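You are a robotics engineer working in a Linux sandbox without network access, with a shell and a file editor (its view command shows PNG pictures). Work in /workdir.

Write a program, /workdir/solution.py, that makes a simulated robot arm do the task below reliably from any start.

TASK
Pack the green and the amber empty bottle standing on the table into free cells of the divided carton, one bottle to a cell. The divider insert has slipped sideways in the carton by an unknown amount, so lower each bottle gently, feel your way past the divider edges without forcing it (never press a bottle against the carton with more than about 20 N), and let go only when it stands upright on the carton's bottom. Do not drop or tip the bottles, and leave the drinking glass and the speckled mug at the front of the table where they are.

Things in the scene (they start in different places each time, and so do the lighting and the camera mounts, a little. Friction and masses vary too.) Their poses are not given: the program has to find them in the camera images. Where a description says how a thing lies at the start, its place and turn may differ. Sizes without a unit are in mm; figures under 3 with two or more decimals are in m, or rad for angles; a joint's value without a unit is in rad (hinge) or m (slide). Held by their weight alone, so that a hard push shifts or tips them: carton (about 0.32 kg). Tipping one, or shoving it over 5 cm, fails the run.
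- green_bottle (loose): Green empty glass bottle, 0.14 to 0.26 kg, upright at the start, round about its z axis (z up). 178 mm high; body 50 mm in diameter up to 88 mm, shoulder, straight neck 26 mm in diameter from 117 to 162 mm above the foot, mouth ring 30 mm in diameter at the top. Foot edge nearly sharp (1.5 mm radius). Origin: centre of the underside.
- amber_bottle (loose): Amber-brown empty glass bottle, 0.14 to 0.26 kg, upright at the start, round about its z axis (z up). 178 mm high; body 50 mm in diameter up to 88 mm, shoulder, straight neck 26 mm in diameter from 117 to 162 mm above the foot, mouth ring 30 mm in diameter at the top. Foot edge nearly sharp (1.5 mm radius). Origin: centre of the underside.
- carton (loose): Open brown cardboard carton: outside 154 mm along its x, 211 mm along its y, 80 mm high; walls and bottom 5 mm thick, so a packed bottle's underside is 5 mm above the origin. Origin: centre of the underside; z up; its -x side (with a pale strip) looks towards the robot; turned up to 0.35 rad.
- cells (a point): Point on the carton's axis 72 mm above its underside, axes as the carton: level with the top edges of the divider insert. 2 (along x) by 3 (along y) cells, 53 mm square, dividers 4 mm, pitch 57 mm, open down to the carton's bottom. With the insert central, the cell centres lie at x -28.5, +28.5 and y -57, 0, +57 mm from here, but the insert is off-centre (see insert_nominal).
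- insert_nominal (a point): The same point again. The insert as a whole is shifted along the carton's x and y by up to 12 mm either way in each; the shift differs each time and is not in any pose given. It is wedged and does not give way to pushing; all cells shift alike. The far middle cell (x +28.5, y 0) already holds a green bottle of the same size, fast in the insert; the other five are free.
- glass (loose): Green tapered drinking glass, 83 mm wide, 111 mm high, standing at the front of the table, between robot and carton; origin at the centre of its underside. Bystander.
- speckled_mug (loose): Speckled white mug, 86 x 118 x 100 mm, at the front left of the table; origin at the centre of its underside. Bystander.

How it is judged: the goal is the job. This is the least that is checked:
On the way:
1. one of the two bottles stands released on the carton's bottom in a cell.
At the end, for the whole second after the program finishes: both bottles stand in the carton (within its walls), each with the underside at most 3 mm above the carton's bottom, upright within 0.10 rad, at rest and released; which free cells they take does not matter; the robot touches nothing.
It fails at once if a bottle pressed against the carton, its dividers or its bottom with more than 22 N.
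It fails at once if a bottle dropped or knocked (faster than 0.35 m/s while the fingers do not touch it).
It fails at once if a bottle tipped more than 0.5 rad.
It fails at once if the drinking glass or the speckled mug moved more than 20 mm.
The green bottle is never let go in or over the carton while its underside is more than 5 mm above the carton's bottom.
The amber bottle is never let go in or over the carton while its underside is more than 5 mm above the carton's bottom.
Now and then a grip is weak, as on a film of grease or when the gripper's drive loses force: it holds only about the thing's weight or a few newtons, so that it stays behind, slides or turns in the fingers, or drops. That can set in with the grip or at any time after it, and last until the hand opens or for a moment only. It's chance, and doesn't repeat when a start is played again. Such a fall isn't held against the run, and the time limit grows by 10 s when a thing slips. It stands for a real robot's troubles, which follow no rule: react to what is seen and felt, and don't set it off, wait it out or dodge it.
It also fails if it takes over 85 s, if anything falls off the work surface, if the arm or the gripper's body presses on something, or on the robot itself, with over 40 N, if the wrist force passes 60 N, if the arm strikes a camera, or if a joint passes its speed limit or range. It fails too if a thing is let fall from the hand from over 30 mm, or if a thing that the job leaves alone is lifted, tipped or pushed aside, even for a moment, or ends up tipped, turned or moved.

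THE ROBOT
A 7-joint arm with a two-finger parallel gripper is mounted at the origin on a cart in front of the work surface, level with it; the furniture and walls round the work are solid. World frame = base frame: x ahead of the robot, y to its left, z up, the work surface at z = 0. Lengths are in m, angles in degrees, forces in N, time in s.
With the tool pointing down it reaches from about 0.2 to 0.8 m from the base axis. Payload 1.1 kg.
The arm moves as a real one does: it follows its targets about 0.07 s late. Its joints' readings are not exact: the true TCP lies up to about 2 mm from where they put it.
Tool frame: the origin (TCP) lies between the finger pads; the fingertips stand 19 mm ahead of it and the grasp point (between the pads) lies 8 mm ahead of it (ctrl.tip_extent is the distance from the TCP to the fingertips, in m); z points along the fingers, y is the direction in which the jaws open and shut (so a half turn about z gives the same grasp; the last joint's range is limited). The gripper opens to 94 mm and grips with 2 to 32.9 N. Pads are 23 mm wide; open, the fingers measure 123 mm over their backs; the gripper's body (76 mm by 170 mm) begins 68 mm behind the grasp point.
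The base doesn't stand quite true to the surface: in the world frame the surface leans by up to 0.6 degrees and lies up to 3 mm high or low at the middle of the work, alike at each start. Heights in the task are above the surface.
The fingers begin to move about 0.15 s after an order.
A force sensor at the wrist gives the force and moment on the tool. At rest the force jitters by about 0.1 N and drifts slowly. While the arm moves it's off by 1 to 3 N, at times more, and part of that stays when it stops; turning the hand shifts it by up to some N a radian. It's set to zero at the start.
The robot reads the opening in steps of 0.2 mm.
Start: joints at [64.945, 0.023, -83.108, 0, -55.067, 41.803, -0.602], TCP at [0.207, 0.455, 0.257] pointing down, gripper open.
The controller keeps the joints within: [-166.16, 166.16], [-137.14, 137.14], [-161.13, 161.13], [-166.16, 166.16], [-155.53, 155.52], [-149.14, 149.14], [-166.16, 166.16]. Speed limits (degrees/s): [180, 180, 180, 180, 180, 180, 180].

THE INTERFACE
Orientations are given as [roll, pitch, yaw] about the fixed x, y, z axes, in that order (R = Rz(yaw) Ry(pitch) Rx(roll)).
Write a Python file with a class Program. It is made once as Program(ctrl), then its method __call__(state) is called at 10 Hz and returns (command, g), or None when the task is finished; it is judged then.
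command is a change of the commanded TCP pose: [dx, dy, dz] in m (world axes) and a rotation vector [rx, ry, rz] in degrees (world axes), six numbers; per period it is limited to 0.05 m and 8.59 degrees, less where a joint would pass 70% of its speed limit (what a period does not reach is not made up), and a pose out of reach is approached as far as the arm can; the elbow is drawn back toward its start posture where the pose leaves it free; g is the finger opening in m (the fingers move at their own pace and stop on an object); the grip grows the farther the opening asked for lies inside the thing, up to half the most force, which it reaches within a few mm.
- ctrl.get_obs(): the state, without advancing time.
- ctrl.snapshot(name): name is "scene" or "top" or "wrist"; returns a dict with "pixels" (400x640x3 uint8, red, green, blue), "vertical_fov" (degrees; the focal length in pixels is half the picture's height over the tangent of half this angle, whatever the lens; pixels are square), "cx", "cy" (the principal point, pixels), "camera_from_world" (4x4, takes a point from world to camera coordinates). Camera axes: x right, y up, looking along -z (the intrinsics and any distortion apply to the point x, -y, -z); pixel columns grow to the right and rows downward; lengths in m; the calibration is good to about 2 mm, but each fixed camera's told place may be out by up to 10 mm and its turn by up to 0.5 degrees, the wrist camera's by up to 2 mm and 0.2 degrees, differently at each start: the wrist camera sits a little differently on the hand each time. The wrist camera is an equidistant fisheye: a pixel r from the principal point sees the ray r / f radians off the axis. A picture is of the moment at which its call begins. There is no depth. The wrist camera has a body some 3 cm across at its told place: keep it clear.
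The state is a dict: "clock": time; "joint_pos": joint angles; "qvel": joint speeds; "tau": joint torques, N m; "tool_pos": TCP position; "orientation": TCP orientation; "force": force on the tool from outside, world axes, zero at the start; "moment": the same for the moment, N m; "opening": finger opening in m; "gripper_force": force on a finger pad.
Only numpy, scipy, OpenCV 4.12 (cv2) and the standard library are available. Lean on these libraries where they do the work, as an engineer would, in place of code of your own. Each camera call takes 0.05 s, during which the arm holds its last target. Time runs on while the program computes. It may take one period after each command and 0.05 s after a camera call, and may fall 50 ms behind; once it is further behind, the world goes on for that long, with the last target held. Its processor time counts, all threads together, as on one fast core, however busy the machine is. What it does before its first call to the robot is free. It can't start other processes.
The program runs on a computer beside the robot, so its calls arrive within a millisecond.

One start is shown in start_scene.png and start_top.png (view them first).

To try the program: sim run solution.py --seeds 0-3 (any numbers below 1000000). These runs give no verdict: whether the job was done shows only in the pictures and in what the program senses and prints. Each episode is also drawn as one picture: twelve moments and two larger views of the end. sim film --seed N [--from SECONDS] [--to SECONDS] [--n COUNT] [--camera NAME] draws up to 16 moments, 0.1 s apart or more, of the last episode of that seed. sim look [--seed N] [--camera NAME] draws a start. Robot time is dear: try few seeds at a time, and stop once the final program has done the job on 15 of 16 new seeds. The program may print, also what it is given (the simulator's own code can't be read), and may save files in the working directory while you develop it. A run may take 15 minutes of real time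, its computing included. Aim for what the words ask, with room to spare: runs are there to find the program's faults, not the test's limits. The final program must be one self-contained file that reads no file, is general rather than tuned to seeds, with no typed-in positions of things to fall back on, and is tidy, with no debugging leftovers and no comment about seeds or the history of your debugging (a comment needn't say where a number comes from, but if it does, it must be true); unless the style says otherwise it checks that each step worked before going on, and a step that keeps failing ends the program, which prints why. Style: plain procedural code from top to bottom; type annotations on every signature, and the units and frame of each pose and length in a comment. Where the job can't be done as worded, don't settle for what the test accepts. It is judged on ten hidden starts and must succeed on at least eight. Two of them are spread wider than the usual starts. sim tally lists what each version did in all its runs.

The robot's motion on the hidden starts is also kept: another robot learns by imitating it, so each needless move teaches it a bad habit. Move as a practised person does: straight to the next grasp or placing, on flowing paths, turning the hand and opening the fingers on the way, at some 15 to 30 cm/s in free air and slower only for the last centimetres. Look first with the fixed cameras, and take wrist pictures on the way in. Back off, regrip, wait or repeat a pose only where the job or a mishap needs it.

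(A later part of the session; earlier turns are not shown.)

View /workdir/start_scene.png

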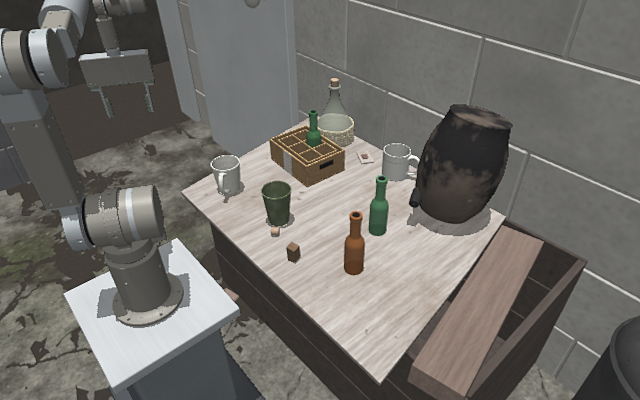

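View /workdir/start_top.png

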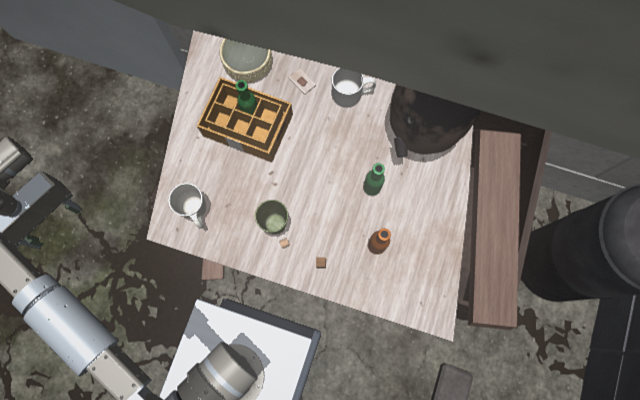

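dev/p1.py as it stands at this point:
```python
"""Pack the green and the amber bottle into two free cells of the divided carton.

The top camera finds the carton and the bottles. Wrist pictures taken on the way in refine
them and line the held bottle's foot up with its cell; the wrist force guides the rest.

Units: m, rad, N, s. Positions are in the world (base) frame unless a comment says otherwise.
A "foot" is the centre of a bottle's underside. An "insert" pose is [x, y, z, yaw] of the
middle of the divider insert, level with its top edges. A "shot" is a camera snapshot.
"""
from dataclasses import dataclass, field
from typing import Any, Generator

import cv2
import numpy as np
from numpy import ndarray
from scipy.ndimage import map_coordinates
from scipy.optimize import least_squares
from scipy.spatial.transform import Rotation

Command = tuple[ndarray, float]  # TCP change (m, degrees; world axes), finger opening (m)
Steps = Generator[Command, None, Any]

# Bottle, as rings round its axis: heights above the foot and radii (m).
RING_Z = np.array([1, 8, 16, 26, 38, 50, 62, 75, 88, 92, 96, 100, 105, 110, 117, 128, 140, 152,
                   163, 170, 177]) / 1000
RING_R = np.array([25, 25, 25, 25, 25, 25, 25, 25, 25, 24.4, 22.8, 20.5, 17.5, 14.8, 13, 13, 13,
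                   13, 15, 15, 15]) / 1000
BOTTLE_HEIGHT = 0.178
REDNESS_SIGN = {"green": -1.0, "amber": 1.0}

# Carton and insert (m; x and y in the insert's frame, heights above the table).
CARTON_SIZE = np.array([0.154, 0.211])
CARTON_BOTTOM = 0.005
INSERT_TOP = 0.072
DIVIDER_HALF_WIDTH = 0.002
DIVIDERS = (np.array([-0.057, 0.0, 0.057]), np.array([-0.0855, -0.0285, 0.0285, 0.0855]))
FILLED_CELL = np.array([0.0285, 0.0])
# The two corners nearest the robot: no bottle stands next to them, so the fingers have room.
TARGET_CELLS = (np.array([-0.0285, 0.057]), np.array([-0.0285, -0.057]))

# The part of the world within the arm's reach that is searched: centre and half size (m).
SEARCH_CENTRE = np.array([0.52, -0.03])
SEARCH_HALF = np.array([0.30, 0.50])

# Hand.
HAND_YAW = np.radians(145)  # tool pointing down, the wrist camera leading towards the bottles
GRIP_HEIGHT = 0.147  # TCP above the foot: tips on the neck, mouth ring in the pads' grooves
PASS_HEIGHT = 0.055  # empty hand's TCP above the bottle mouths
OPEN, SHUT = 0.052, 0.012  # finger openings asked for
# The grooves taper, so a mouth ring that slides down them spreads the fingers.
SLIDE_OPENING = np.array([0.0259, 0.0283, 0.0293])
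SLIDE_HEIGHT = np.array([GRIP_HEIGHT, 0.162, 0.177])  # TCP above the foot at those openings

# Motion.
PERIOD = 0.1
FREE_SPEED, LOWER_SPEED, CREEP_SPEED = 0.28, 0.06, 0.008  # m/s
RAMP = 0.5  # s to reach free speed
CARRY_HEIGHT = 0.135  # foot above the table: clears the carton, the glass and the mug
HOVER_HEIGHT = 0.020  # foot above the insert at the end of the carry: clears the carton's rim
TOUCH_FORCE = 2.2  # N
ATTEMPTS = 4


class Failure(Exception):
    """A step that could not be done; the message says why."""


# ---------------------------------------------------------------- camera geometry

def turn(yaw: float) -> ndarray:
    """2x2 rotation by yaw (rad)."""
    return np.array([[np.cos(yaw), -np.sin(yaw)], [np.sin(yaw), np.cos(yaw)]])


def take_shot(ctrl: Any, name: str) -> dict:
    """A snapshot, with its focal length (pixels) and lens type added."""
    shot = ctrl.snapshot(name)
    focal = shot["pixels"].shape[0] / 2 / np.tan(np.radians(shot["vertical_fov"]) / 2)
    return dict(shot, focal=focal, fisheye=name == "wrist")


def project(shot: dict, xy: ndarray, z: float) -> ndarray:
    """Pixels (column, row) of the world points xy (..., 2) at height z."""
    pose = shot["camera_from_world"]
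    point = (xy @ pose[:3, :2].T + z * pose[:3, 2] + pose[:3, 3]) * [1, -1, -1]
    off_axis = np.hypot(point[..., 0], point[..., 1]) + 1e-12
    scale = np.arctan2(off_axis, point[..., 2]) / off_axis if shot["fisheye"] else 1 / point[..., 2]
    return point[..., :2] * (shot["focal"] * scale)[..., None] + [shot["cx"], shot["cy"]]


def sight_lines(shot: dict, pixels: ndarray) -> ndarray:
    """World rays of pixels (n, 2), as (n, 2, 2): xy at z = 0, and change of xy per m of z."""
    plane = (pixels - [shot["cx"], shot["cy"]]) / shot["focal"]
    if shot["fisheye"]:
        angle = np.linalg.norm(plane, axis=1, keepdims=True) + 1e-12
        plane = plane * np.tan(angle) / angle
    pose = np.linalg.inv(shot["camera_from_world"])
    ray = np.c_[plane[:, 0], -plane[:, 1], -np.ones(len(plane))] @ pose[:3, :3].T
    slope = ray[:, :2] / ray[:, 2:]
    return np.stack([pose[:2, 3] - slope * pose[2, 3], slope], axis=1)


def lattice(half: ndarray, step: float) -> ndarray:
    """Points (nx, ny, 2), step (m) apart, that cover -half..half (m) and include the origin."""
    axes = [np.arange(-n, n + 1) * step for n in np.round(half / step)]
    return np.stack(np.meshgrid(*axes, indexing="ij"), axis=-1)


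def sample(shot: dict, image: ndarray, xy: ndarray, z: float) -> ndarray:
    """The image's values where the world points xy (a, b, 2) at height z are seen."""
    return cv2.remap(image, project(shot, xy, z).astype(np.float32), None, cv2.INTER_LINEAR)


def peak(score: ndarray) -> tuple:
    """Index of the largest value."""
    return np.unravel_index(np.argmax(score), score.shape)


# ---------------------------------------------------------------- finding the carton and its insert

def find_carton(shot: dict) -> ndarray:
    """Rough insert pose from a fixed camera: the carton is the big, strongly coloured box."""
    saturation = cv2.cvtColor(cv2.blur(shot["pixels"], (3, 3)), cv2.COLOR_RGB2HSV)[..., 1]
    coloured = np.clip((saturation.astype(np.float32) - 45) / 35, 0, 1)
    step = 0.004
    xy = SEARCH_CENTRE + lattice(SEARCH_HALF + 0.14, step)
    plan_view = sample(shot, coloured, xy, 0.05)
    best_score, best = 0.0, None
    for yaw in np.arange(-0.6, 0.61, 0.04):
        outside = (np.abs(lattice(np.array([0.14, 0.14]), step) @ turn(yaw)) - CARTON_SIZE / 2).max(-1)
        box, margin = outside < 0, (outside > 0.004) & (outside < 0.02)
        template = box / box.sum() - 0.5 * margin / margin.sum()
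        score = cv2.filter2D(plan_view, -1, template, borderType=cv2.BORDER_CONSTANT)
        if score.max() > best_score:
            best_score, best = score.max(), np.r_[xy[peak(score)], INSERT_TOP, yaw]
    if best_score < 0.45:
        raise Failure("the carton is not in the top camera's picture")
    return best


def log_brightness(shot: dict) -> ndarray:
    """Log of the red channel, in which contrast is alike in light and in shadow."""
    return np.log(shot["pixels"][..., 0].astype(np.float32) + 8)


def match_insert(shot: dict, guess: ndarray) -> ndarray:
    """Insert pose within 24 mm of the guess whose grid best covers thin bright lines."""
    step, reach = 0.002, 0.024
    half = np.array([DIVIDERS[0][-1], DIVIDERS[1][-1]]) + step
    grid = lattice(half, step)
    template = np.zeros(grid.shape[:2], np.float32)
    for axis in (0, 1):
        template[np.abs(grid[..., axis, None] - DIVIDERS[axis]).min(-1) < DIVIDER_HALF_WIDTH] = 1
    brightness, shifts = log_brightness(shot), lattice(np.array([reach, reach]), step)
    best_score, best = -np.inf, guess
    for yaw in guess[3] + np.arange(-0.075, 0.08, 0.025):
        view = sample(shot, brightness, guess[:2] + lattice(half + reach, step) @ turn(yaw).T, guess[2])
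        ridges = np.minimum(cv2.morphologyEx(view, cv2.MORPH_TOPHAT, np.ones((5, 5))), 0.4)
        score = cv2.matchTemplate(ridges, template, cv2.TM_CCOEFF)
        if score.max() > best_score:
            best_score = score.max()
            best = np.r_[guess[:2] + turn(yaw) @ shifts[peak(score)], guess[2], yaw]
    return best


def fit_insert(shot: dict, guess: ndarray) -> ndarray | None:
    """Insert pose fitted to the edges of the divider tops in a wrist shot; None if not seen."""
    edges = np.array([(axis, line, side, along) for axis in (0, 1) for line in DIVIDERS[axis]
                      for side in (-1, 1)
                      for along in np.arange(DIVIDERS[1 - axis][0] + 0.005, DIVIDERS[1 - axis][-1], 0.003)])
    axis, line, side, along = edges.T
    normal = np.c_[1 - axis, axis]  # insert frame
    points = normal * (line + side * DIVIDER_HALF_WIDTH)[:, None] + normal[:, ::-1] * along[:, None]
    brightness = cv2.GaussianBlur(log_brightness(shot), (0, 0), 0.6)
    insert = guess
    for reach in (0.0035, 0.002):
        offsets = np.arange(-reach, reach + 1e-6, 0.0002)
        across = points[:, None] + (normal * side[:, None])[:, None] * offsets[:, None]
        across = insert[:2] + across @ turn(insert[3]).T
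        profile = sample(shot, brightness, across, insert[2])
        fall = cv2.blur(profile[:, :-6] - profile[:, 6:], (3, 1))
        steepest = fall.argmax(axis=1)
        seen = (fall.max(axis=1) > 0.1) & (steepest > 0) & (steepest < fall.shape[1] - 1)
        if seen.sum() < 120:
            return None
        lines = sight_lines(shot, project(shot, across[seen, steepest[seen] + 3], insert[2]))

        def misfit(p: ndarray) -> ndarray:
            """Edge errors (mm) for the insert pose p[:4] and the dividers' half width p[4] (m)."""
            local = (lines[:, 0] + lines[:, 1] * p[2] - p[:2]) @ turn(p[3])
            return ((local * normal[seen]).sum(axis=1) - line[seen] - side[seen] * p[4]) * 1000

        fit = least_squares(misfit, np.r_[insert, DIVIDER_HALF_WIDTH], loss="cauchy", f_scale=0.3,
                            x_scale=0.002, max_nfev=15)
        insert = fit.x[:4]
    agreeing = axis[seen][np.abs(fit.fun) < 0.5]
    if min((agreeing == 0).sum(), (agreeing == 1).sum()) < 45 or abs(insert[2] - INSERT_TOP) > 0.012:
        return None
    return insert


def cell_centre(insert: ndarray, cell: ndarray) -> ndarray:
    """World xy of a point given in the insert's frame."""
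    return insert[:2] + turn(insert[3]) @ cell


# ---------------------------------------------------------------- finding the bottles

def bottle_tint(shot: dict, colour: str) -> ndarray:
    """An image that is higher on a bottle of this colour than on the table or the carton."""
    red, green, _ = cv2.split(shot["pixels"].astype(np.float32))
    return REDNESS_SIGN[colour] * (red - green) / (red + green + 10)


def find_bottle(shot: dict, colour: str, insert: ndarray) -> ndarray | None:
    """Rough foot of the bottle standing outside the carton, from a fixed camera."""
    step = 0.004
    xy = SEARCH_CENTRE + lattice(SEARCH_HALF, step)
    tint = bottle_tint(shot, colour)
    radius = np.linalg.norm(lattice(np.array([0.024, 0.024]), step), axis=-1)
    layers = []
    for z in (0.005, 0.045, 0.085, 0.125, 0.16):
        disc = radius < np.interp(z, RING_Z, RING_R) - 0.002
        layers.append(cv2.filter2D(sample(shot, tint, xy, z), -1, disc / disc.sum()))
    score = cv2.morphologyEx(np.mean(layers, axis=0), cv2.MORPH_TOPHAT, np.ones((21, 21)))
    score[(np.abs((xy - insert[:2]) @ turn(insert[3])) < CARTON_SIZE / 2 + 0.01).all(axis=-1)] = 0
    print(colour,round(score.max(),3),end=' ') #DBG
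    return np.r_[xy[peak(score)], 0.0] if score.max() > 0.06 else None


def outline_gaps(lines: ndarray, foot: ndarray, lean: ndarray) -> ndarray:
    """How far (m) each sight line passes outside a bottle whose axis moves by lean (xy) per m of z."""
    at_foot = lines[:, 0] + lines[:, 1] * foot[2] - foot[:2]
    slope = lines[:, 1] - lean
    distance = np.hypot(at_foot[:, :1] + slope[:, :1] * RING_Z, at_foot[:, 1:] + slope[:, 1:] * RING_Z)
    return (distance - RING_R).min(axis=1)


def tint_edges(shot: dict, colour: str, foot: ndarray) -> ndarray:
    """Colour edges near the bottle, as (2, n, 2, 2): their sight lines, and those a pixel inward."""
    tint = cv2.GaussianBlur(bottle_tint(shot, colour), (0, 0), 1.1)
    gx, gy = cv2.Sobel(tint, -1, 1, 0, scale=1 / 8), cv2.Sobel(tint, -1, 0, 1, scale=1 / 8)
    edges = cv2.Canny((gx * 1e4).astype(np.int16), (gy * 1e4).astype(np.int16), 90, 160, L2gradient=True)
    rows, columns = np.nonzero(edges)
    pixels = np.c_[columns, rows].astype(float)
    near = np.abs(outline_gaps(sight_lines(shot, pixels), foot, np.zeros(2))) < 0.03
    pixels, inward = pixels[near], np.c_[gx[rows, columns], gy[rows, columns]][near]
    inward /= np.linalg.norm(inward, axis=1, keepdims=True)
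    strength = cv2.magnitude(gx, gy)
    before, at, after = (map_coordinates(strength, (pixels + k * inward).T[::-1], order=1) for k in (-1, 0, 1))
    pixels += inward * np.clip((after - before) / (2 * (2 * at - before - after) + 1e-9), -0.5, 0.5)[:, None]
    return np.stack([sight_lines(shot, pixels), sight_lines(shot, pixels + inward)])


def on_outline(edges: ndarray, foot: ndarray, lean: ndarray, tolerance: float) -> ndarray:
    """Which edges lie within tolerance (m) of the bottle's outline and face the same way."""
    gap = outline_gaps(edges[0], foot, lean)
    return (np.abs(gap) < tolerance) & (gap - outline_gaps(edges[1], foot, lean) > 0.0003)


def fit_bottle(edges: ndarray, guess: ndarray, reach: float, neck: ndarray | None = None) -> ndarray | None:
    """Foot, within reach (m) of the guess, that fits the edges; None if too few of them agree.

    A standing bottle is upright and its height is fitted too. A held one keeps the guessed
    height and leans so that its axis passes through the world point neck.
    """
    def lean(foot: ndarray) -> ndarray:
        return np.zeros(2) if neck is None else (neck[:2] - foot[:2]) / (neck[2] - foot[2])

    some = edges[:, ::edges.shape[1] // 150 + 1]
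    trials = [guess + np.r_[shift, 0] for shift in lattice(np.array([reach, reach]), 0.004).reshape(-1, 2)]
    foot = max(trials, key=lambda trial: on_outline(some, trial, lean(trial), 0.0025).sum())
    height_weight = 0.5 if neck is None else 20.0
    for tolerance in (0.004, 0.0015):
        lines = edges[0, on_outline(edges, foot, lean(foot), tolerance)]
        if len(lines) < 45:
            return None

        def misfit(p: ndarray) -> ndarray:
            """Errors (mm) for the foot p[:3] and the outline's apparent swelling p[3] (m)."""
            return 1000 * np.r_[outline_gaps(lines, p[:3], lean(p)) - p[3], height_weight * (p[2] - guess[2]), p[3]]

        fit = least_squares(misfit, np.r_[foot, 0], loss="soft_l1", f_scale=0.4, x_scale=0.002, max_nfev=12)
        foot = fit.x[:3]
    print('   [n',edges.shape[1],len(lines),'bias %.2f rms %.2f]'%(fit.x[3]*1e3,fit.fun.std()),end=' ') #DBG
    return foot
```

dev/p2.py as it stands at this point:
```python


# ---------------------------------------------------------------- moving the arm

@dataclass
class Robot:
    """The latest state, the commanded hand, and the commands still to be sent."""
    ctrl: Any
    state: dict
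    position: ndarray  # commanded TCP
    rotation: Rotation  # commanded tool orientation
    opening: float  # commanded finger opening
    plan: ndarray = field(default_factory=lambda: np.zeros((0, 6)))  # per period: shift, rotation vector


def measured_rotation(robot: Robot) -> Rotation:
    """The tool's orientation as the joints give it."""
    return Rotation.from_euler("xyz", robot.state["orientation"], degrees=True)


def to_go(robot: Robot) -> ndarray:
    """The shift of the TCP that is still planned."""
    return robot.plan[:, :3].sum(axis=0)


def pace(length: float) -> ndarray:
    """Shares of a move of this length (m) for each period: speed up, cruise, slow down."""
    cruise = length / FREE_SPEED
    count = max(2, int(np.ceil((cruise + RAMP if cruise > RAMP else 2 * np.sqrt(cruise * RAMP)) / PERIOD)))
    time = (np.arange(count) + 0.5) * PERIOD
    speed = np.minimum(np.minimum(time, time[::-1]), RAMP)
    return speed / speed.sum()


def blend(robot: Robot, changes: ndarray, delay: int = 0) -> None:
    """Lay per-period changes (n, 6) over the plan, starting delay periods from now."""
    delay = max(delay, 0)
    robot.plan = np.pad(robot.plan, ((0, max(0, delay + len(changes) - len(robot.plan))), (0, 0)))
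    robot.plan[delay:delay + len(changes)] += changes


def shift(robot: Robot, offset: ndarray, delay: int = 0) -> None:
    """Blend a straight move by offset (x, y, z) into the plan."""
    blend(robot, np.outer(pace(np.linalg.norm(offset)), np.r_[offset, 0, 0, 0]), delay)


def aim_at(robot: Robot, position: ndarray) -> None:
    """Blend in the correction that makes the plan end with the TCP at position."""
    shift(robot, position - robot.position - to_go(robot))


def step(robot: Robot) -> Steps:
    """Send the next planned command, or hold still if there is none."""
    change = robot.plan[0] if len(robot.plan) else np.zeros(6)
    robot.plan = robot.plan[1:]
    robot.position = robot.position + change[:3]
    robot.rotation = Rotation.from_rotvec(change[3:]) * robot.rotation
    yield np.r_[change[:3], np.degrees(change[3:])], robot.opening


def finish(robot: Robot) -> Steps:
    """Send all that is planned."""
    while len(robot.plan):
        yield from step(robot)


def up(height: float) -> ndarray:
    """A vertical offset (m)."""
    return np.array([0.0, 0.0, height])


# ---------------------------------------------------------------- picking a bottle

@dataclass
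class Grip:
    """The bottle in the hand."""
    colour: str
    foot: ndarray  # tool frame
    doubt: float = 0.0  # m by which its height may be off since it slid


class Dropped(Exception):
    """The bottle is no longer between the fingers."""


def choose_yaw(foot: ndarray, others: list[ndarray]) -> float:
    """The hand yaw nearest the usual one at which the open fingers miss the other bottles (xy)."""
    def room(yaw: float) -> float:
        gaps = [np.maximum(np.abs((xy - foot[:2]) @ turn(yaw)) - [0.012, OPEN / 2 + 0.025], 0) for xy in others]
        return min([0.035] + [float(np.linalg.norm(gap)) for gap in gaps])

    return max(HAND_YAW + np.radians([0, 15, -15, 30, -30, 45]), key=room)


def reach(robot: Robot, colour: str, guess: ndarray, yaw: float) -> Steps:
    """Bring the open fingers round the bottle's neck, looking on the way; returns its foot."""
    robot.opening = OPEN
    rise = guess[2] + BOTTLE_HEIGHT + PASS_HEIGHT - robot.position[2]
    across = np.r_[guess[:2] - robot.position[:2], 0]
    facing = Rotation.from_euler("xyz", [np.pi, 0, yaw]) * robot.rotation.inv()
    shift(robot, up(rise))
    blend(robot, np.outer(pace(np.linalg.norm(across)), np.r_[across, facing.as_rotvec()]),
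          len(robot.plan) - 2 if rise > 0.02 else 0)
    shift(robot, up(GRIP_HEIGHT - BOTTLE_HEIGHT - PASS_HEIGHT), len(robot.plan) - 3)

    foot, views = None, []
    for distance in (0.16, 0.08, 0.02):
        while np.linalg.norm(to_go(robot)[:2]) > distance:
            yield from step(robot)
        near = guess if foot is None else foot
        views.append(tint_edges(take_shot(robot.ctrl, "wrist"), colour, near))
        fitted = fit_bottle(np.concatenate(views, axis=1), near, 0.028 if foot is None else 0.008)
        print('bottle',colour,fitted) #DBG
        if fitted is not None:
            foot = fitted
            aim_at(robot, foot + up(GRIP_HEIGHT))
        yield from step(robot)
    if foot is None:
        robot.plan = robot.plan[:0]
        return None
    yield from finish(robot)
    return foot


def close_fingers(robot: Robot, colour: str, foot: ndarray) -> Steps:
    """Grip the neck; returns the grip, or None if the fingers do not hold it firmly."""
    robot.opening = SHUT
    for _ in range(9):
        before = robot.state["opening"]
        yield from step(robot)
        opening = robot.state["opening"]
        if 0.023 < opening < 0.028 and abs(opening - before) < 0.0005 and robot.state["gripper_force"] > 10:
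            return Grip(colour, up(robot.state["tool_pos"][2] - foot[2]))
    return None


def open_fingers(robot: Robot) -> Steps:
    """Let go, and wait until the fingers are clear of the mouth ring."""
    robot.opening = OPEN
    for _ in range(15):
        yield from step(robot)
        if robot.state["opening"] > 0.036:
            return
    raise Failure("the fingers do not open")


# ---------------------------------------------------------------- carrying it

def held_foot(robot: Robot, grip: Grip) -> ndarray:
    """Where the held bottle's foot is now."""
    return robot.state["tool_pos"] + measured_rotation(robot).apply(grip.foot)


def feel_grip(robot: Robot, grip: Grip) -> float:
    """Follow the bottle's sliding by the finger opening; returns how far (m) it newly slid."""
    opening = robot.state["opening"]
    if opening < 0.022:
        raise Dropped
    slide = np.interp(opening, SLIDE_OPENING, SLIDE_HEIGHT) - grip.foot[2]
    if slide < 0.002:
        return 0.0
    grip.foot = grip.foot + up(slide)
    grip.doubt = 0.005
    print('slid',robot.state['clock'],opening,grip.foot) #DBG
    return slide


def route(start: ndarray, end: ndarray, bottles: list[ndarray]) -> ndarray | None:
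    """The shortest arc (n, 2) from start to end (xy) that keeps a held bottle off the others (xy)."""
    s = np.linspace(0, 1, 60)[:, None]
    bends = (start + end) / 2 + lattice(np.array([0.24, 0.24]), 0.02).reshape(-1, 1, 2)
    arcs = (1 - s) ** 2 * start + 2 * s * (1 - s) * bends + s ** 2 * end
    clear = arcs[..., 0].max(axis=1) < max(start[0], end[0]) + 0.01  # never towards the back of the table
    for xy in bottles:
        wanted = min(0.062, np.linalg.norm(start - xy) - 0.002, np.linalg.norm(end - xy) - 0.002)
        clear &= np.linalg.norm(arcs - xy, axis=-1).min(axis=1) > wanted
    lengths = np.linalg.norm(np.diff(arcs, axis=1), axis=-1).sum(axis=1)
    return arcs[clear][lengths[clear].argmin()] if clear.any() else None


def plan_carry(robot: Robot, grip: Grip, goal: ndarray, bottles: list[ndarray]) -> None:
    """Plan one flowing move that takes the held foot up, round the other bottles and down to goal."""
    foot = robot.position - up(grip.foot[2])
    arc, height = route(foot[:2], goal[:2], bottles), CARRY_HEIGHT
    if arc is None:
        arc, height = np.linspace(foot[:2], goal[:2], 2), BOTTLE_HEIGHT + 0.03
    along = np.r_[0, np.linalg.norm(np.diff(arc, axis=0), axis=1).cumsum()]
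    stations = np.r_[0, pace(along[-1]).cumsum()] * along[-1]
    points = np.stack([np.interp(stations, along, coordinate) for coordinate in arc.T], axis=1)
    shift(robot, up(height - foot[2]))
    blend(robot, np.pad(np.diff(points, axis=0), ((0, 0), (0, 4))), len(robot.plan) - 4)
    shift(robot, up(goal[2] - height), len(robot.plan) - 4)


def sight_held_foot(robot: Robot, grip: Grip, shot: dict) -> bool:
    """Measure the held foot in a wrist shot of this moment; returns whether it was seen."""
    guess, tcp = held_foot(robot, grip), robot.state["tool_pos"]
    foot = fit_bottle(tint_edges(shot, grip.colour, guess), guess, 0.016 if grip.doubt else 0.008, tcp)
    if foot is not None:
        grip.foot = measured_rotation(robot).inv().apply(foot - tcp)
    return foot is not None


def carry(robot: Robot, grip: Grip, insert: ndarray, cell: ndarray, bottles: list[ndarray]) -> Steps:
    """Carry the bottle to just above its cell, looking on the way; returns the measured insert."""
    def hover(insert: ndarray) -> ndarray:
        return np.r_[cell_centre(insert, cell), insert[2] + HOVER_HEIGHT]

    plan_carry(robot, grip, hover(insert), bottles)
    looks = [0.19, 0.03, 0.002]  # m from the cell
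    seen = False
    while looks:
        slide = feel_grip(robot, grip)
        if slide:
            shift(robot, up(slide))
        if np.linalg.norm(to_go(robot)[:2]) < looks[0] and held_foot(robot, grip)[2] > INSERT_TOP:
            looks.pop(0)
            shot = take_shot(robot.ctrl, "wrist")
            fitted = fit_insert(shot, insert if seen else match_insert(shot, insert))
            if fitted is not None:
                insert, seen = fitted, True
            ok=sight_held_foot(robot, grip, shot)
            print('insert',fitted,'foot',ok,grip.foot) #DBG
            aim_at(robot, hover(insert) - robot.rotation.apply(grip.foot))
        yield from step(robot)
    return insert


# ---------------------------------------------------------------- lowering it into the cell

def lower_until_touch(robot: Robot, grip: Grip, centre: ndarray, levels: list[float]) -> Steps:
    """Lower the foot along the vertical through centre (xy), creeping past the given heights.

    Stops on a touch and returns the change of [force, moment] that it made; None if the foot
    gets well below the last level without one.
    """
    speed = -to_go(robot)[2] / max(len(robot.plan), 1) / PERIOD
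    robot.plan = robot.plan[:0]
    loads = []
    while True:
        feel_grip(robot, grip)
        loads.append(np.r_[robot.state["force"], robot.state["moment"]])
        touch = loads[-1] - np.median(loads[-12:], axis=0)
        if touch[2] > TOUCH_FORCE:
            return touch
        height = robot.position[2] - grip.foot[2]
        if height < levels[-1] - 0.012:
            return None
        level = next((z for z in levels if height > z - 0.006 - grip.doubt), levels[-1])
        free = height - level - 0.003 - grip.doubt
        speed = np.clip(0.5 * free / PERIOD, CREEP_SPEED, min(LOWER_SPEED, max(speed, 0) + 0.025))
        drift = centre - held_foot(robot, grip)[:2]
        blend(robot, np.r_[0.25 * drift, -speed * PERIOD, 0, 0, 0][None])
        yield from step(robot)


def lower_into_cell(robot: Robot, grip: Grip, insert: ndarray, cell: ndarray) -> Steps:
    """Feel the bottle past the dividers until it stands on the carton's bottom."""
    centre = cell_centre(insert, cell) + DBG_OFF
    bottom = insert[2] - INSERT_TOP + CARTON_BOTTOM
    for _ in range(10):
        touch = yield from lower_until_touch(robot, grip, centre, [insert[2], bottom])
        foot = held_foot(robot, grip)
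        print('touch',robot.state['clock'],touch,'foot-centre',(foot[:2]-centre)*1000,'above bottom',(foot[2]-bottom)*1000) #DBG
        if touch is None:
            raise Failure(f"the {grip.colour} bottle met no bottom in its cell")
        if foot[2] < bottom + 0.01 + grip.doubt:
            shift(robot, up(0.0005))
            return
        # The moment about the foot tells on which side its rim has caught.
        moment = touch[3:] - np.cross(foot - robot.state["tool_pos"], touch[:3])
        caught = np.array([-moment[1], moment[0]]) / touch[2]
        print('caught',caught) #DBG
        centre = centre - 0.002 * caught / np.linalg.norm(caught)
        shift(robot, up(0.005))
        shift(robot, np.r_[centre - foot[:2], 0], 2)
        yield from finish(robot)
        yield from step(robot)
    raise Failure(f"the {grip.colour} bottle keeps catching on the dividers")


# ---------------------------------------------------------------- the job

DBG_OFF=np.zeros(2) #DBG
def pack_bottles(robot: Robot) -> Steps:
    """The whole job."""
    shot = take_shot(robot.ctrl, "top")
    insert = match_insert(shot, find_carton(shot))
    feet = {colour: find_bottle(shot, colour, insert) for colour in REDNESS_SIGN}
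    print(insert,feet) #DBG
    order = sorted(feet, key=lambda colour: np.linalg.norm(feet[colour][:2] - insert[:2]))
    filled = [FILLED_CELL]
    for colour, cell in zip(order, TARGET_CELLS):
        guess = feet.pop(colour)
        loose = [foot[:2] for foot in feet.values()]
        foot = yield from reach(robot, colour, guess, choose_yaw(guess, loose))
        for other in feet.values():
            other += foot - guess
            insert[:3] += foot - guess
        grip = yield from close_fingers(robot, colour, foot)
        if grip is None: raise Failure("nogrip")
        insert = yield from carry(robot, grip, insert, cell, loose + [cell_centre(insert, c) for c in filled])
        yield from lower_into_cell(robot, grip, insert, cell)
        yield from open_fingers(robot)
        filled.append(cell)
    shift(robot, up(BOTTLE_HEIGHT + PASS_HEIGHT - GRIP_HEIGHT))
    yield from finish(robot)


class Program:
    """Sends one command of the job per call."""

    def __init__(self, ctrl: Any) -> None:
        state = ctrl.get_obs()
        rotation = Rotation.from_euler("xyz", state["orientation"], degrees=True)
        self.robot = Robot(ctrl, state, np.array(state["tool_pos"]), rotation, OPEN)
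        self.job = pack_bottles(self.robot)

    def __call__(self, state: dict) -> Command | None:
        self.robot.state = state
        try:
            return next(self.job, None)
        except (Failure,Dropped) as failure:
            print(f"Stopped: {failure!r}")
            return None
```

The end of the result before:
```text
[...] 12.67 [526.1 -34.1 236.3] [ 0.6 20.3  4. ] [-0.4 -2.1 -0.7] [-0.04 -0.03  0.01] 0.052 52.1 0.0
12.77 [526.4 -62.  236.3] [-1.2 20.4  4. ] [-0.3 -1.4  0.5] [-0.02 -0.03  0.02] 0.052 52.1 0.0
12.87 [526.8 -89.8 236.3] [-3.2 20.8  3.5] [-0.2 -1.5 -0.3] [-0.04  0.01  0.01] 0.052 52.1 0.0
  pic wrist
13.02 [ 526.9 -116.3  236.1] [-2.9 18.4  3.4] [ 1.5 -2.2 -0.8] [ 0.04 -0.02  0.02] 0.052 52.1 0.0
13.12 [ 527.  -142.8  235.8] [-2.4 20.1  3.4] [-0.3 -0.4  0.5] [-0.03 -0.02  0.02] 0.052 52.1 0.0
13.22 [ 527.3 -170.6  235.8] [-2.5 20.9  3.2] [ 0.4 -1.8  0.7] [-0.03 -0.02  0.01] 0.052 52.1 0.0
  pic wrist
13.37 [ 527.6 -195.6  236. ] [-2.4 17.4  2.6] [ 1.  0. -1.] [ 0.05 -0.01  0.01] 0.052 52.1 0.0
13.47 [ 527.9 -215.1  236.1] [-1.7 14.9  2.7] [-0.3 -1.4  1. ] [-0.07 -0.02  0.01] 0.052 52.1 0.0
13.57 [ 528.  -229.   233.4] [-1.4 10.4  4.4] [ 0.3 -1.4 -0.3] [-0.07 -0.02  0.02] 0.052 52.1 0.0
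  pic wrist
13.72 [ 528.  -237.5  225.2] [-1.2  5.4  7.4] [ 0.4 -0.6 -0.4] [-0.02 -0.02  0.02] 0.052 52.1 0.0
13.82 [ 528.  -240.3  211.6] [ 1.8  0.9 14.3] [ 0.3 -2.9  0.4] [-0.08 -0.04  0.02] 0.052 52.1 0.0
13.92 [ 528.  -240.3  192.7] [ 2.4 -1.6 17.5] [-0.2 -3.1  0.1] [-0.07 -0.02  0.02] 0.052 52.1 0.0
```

```bash
cd /workdir; sed -i 's/CREEP_SPEED = 0.28, 0.06, 0.008/CREEP_SPEED = 0.28, 0.06, 0.010/' dev/p1.py; sed -i 's/0.25 \* drift/0.4 * drift/; s/z - 0.006 - grip.doubt/z - 0.005 - grip.doubt/' dev/p2.py
sed -i "s/    centre = cell_centre(insert, cell) + DBG_OFF/    a=np.random.default_rng().uniform(0,6.28); off=DBG_OFF*np.array([np.cos(a),np.sin(a)]); print('OFF',off*1000) #DBG\n    centre = cell_centre(insert, cell)\n    centre = centre+off #DBG/; s/^DBG_OFF=.*/DBG_OFF=0.0055 #DBG/" dev/p2.py
cat dev/p1.py dev/p2.py dev/wrap.py > dev/run.py; sim run dev/run.py --seeds 4-9 | grep -v '\[n '
```

```text
seed 4: ran (18.58 s, 0.13 s of it while the program computed)
  peaks (forces smoothed over 0.04 s; joint_speed as a share of its limit): {'wrist_N': 14.85, 'joint_speed': 0.2}
  printed:
    /workdir/logs/17823173681_1454.pkl
    green 0.309 amber 0.188 [ 0.5663  0.2003  0.072  -0.295 ] {'green': array([ 0.46 , -0.382,  0.   ]), 'amber': array([ 0.52 , -0.046,  0.   ])}
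    OFF [-0.7875 -5.4433]
    touch 7.5833 [-0.3933  0.385   3.2347  0.0442  0.1169 -0.0088] foot-centre [ 1.2464 -2.3848] above bottom 68.29442656009893
    caught [-0.0177 -0.0046]
    touch 8.7833 [-0.3097  1.9289 12.143   0.4604  0.1441  0.0156] foot-centre [ 3.0693 -0.2966] above bottom 67.72127546581052
    caught [-0.0083  0.0136]
    touch 9.8833 [-0.8911  1.0437 10.2317  0.2274  0.1892  0.    ] foot-centre [-0.8862 -1.9854] above bottom 67.73827576631051
    caught [-0.0054  0.0065]
    touch 10.5833 [-0.1024 -0.2432  2.856  -0.1669  0.1245 -0.006 ] foot-centre [-1.2434  0.8291] above bottom 67.61303562038378
    caught [-0.037 -0.046]
    touch 11.5833 [ 0.5551  0.4944  3.6314  0.2668 -0.2807  0.0226] foot-centre [0.685 1.852] above bottom 68.1382678568871
    caught [0.0548 0.0526]
    touch 12.4833 [-1.2675  0.3678  5.0193  0.0531  0.218  -0.0061] foot-centre [-1.6272 -3.2128] above bottom 68.15532232184987
    caught [-0.0049 -0.0005]
    touch 13.5833 [-0.3357  0.6036  3.4494  0.2589  0.0547  0.    ] foot-centre [-1.2271  0.8399] above bottom 68.38634152178683
    caught [-0.0012  0.0484]
    touch 14.8833 [-0.9558  2.5377 17.4872  0.4487  0.2481  0.    ] foot-centre [2.6085 4.4213] above bottom 67.38322622888798
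    caught [-0.0065  0.0031]
    touch 15.8833 [-1.0657 -0.0745  5.7014 -0.0143  0.2763 -0.0077] foot-centre [-1.6874 -2.0664] above bottom 68.0980422095174
    caught [-0.0206 -0.0014]
    touch 16.7833 [-0.1773  0.9968  7.5215  0.1565  0.1321 -0.0147] foot-centre [3.8792 0.9626] above bottom 67.91899730067195
    caught [-0.014   0.0004]
    Stopped: Failure('the amber bottle keeps catching on the dividers')
seed 5: ran (16.58 s, 0.13 s of it while the program computed)
  peaks (forces smoothed over 0.04 s; joint_speed as a share of its limit): {'wrist_N': 16.52, 'joint_speed': 0.26}
  printed:
    /workdir/logs/17823168994_1458.pkl
    green 0.248 amber 0.177 [ 0.5369  0.0843  0.072  -0.16  ] {'green': array([ 0.344, -0.322,  0.   ]), 'amber': array([ 0.42 , -0.246,  0.   ])}
    OFF [-1.5856  5.2665]
    touch 7.6833 [-1.2657 -1.226  13.5208 -0.5287  0.2028  0.0049] foot-centre [ 0.0898 -1.69  ] above bottom 76.17621920562787
    caught [-0.0232 -0.0074]
    touch 8.5833 [ 0.     -0.3904 19.2942 -0.237   0.2316  0.    ] foot-centre [2.3691 1.459 ] above bottom 76.45663314663669
    caught [-0.0359  0.0086]
    touch 9.2833 [-0.2125 -0.4113  6.6527 -0.1266  0.1538 -0.0064] foot-centre [0.5914 2.0385] above bottom 76.49281002250586
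    caught [-0.0425  0.0079]
    touch 10.1833 [-0.1651 -0.2439  3.896  -0.1935  0.234  -0.0008] foot-centre [1.1649 0.4545] above bottom 76.41243627064205
    caught [-0.0786 -0.0232]
    touch 11.0833 [ 0.     -0.8771  5.036  -0.3754  0.2387  0.0017] foot-centre [ 0.0605 -0.1394] above bottom 76.26041773305802
    caught [-0.0722 -0.0316]
    touch 11.6833 [ 0.1427 -0.1189  2.7344 -0.004  -0.0285 -0.0014] foot-centre [-1.6186 -0.8836] above bottom 76.102566070273
    caught [-0.0214  0.0224]
    touch 12.3833 [ 0.2242 -0.2223  8.9847 -0.1576  0.0375  0.022 ] foot-centre [-0.9207 -4.5976] above bottom 75.86372895384301
    caught [-0.0304  0.0043]
    touch 13.1833 [ 0.4191 -2.1931 16.2662 -0.3976  0.083  -0.0094] foot-centre [3.7288 2.6607] above bottom 75.88428468191229
    caught [-0.0325  0.0133]
    touch 14.0833 [-0.0064 -1.0365  7.6674 -0.2525  0.2419  0.0066] foot-centre [-0.1077 -2.1063] above bottom 75.53021757935562
    caught [-0.0549  0.0048]
    touch 14.7833 [ 0.2174 -1.4186  4.5833 -0.2827  0.065   0.0155] foot-centre [ 0.0185 -1.9024] above bottom 74.83647510024912
    caught [-0.0442  0.0021]
    Stopped: Failure('the amber bottle keeps catching on the dividers')
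seed 6: ran (28.49 s, 0.14 s of it while the program computed)
  peaks (forces smoothed over 0.04 s; joint_speed as a share of its limit): {'wrist_N': 10.74, 'joint_speed': 0.25}
  printed:
    /workdir/logs/17823176369_1461.pkl
    green 0.143 amber 0.101 [ 0.5937  0.1775  0.072  -0.08  ] {'green': array([ 0.408, -0.11 ,  0.   ]), 'amber': array([ 0.508, -0.202,  0.   ])}
    OFF [-3.5471  4.2033]
    touch 7.7917 [ 0.1529 -0.0119  2.6637  0.0161  0.      0.0016] foot-centre [0.3384 0.5112] above bottom 68.08374670825438
    caught [-0.0079  0.0067]
    touch 10.8917 [-0.6693  0.2005  4.5364  0.0156  0.1252  0.0063] foot-centre [ 0.6135 -1.186 ] above bottom 1.8703998453987631
    OFF [-2.7254 -4.7773]
    touch 18.6917 [-0.0062 -0.8027  2.8832 -0.2674  0.0907 -0.0075] foot-centre [ 0.1694 -1.127 ] above bottom 67.0793067527752
    caught [-0.0311 -0.0521]
    touch 19.8917 [-0.4932  0.3015  7.9542 -0.004   0.0517  0.0012] foot-centre [-0.0824 -2.6173] above bottom 65.74789255427444
    caught [ 0.0023 -0.0066]
    touch 20.8917 [-0.886  -1.4128  3.9254 -0.5026  0.2524 -0.0099] foot-centre [-1.4966 -1.6053] above bottom 64.38847259223527
    caught [-0.0307 -0.075 ]
    touch 21.8917 [-0.0469  1.8981  4.5627  0.6485 -0.0266  0.0168] foot-centre [4.8056 3.0722] above bottom 66.54044831308983
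    caught [0.0066 0.0802]
    touch 22.7917 [-0.7348 -0.6496  3.9768 -0.2756  0.2137  0.0095] foot-centre [-3.7981 -4.2595] above bottom 66.65950855396866
    caught [-0.0259 -0.0457]
    touch 26.0917 [-0.6135 -0.2027  7.0738  0.2316  0.1019 -0.0167] foot-centre [ 1.4808 -1.357 ] above bottom 0.5941138822743337
seed 7: ran (18.65 s, 0.1 s of it while the program computed)
  peaks (forces smoothed over 0.04 s; joint_speed as a share of its limit): {'wrist_N': 15.68, 'joint_speed': 0.25}
  printed:
    /workdir/logs/17823268182_1460.pkl
    green 0.316 amber 0.173 [ 0.535   0.1199  0.072  -0.2   ] {'green': array([ 0.444, -0.162,  0.   ]), 'amber': array([ 0.504, -0.358,  0.   ])}
    OFF [ 4.1528 -3.6062]
    touch 7.85 [-0.0221  0.4899  3.0696  0.0277  0.0909  0.0049] foot-centre [ 1.003  -2.1913] above bottom 68.02787567979819
    caught [-0.028 -0.015]
    touch 9.15 [-1.1595  1.8856 13.6527  0.3922  0.1927  0.0086] foot-centre [ 4.2522 -0.9145] above bottom 67.20099755861288
    caught [-0.0017  0.0077]
    touch 10.15 [-1.3388  1.0774 12.782   0.1802  0.303  -0.0084] foot-centre [-1.4602 -0.7351] above bottom 67.06547306492101
    caught [-0.0078  0.0012]
    touch 10.85 [-0.5254  0.      2.3709 -0.0541  0.1404 -0.008 ] foot-centre [0.3941 0.6967] above bottom 67.69141397767682
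    caught [-0.0253 -0.023 ]
    touch 11.85 [-0.1728  1.1737  7.0865  0.2334  0.0114  0.0064] foot-centre [1.6324 0.4753] above bottom 67.64975294734978
    caught [0.0024 0.008 ]
    touch 12.85 [-1.8839  0.7017  8.9255  0.0074  0.467  -0.0136] foot-centre [-0.5657 -0.7465] above bottom 67.72714361803999
    caught [-0.02   -0.0111]
    touch 13.75 [ 0.3578  0.6599  2.9504  0.2342 -0.1321  0.0072] foot-centre [ 2.123  -1.5106] above bottom 67.9665663163095
    caught [0.0275 0.0458]
    touch 14.95 [-0.1757  0.0276  4.6276  0.0324  0.1993  0.001 ] foot-centre [ 2.0152 -1.7685] above bottom 68.00823362129367
    caught [-0.0369  0.0056]
    touch 15.85 [-0.1597  0.3928  4.2271  0.0555  0.0233  0.0116] foot-centre [-0.0795 -1.5042] above bottom 67.92778145993829
    caught [ 0.0013 -0.0009]
    touch 16.85 [-0.0858  0.2256  2.722   0.227  -0.0126  0.0071] foot-centre [-0.156   0.2154] above bottom 68.1115113368111
    caught [0.0097 0.0705]
    Stopped: Failure('the green bottle keeps catching on the dividers')
seed 8: ran (24.57 s, 0.12 s of it while the program computed)
  peaks (forces smoothed over 0.04 s; joint_speed as a share of its limit): {'wrist_N': 8.75, 'joint_speed': 0.24}
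  printed:
    /workdir/logs/17857640462_1489.pkl
    green 0.29 amber 0.2 [0.5332 0.0561 0.072  0.2   ] {'green': array([ 0.46 , -0.182,  0.   ]), 'amber': array([ 0.368, -0.338,  0.   ])}
    OFF [-1.8292 -5.1869]
    touch 7.6667 [-0.3247  0.1626  2.922   0.0068  0.079   0.0038] foot-centre [ 0.9883 -2.0848] above bottom 68.81747619079478
    caught [-0.01  -0.007]
    touch 8.8667 [-0.0386  2.6672  9.5356  0.4139  0.0529  0.0136] foot-centre [-0.3684 -1.1246] above bottom 68.25709201277468
    caught [-0.0047  0.0009]
    touch 9.5667 [-0.7031  0.      2.2968 -0.1117  0.229  -0.0118] foot-centre [-2.0311 -1.3749] above bottom 68.64280067548118
    caught [-0.0532 -0.0495]
    touch 12.6667 [-1.9893 -2.2548  4.9691 -0.6403  0.5123  0.0056] foot-centre [-0.2067  0.8099] above bottom 2.433208695487123
    OFF [-3.7401  4.0326]
    touch 22.1667 [ 0.1679 -0.7112  2.6167 -0.0981 -0.014  -0.0008] foot-centre [ 0.2374 -1.2512] above bottom 9.232750028217124
seed 9: ran (25.57 s, 0.12 s of it while the program computed)
  peaks (forces smoothed over 0.04 s; joint_speed as a share of its limit): {'wrist_N': 5.88, 'joint_speed': 0.23}
  printed:
    /workdir/logs/17859220922_1492.pkl
    green 0.23 amber 0.169 [0.6631 0.0865 0.072  0.175 ] {'green': array([ 0.572, -0.27 ,  0.   ]), 'amber': array([ 0.444, -0.37 ,  0.   ])}
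    OFF [-4.9934  2.3055]
    touch 8.475 [-0.104   0.1847  2.373   0.1031  0.0084 -0.0072] foot-centre [0.5598 0.5578] above bottom 69.23508548768737
    caught [0.0031 0.0316]
    touch 11.575 [-1.1795  2.0464  5.3534  0.7446  0.4313 -0.0163] foot-centre [ 0.8034 -0.7216] above bottom 2.7798060704340752
    OFF [4.8769 2.5428]
    touch 19.975 [ 0.0532 -0.4297  3.3994 -0.2763 -0.201  -0.0203] foot-centre [ 2.3942 -3.1938] above bottom 68.56137208518729
    caught [ 0.056  -0.0635]
    touch 23.175 [-0.4862  3.7445  2.4629  1.0535 -0.0525 -0.0029] foot-centre [-0.0201  0.4336] above bottom 2.193889187633584
seed 4 drawn, picture: /workdir/pics/film_25_4.png
seed 5 drawn, picture: /workdir/pics/film_25_5.png
seed 6 drawn, picture: /workdir/pics/film_25_6.png
seed 7 drawn, picture: /workdir/pics/film_25_7.png
seed 8 drawn, picture: /workdir/pics/film_25_8.png
seed 9 drawn, picture: /workdir/pics/film_25_9.png
6 run
```

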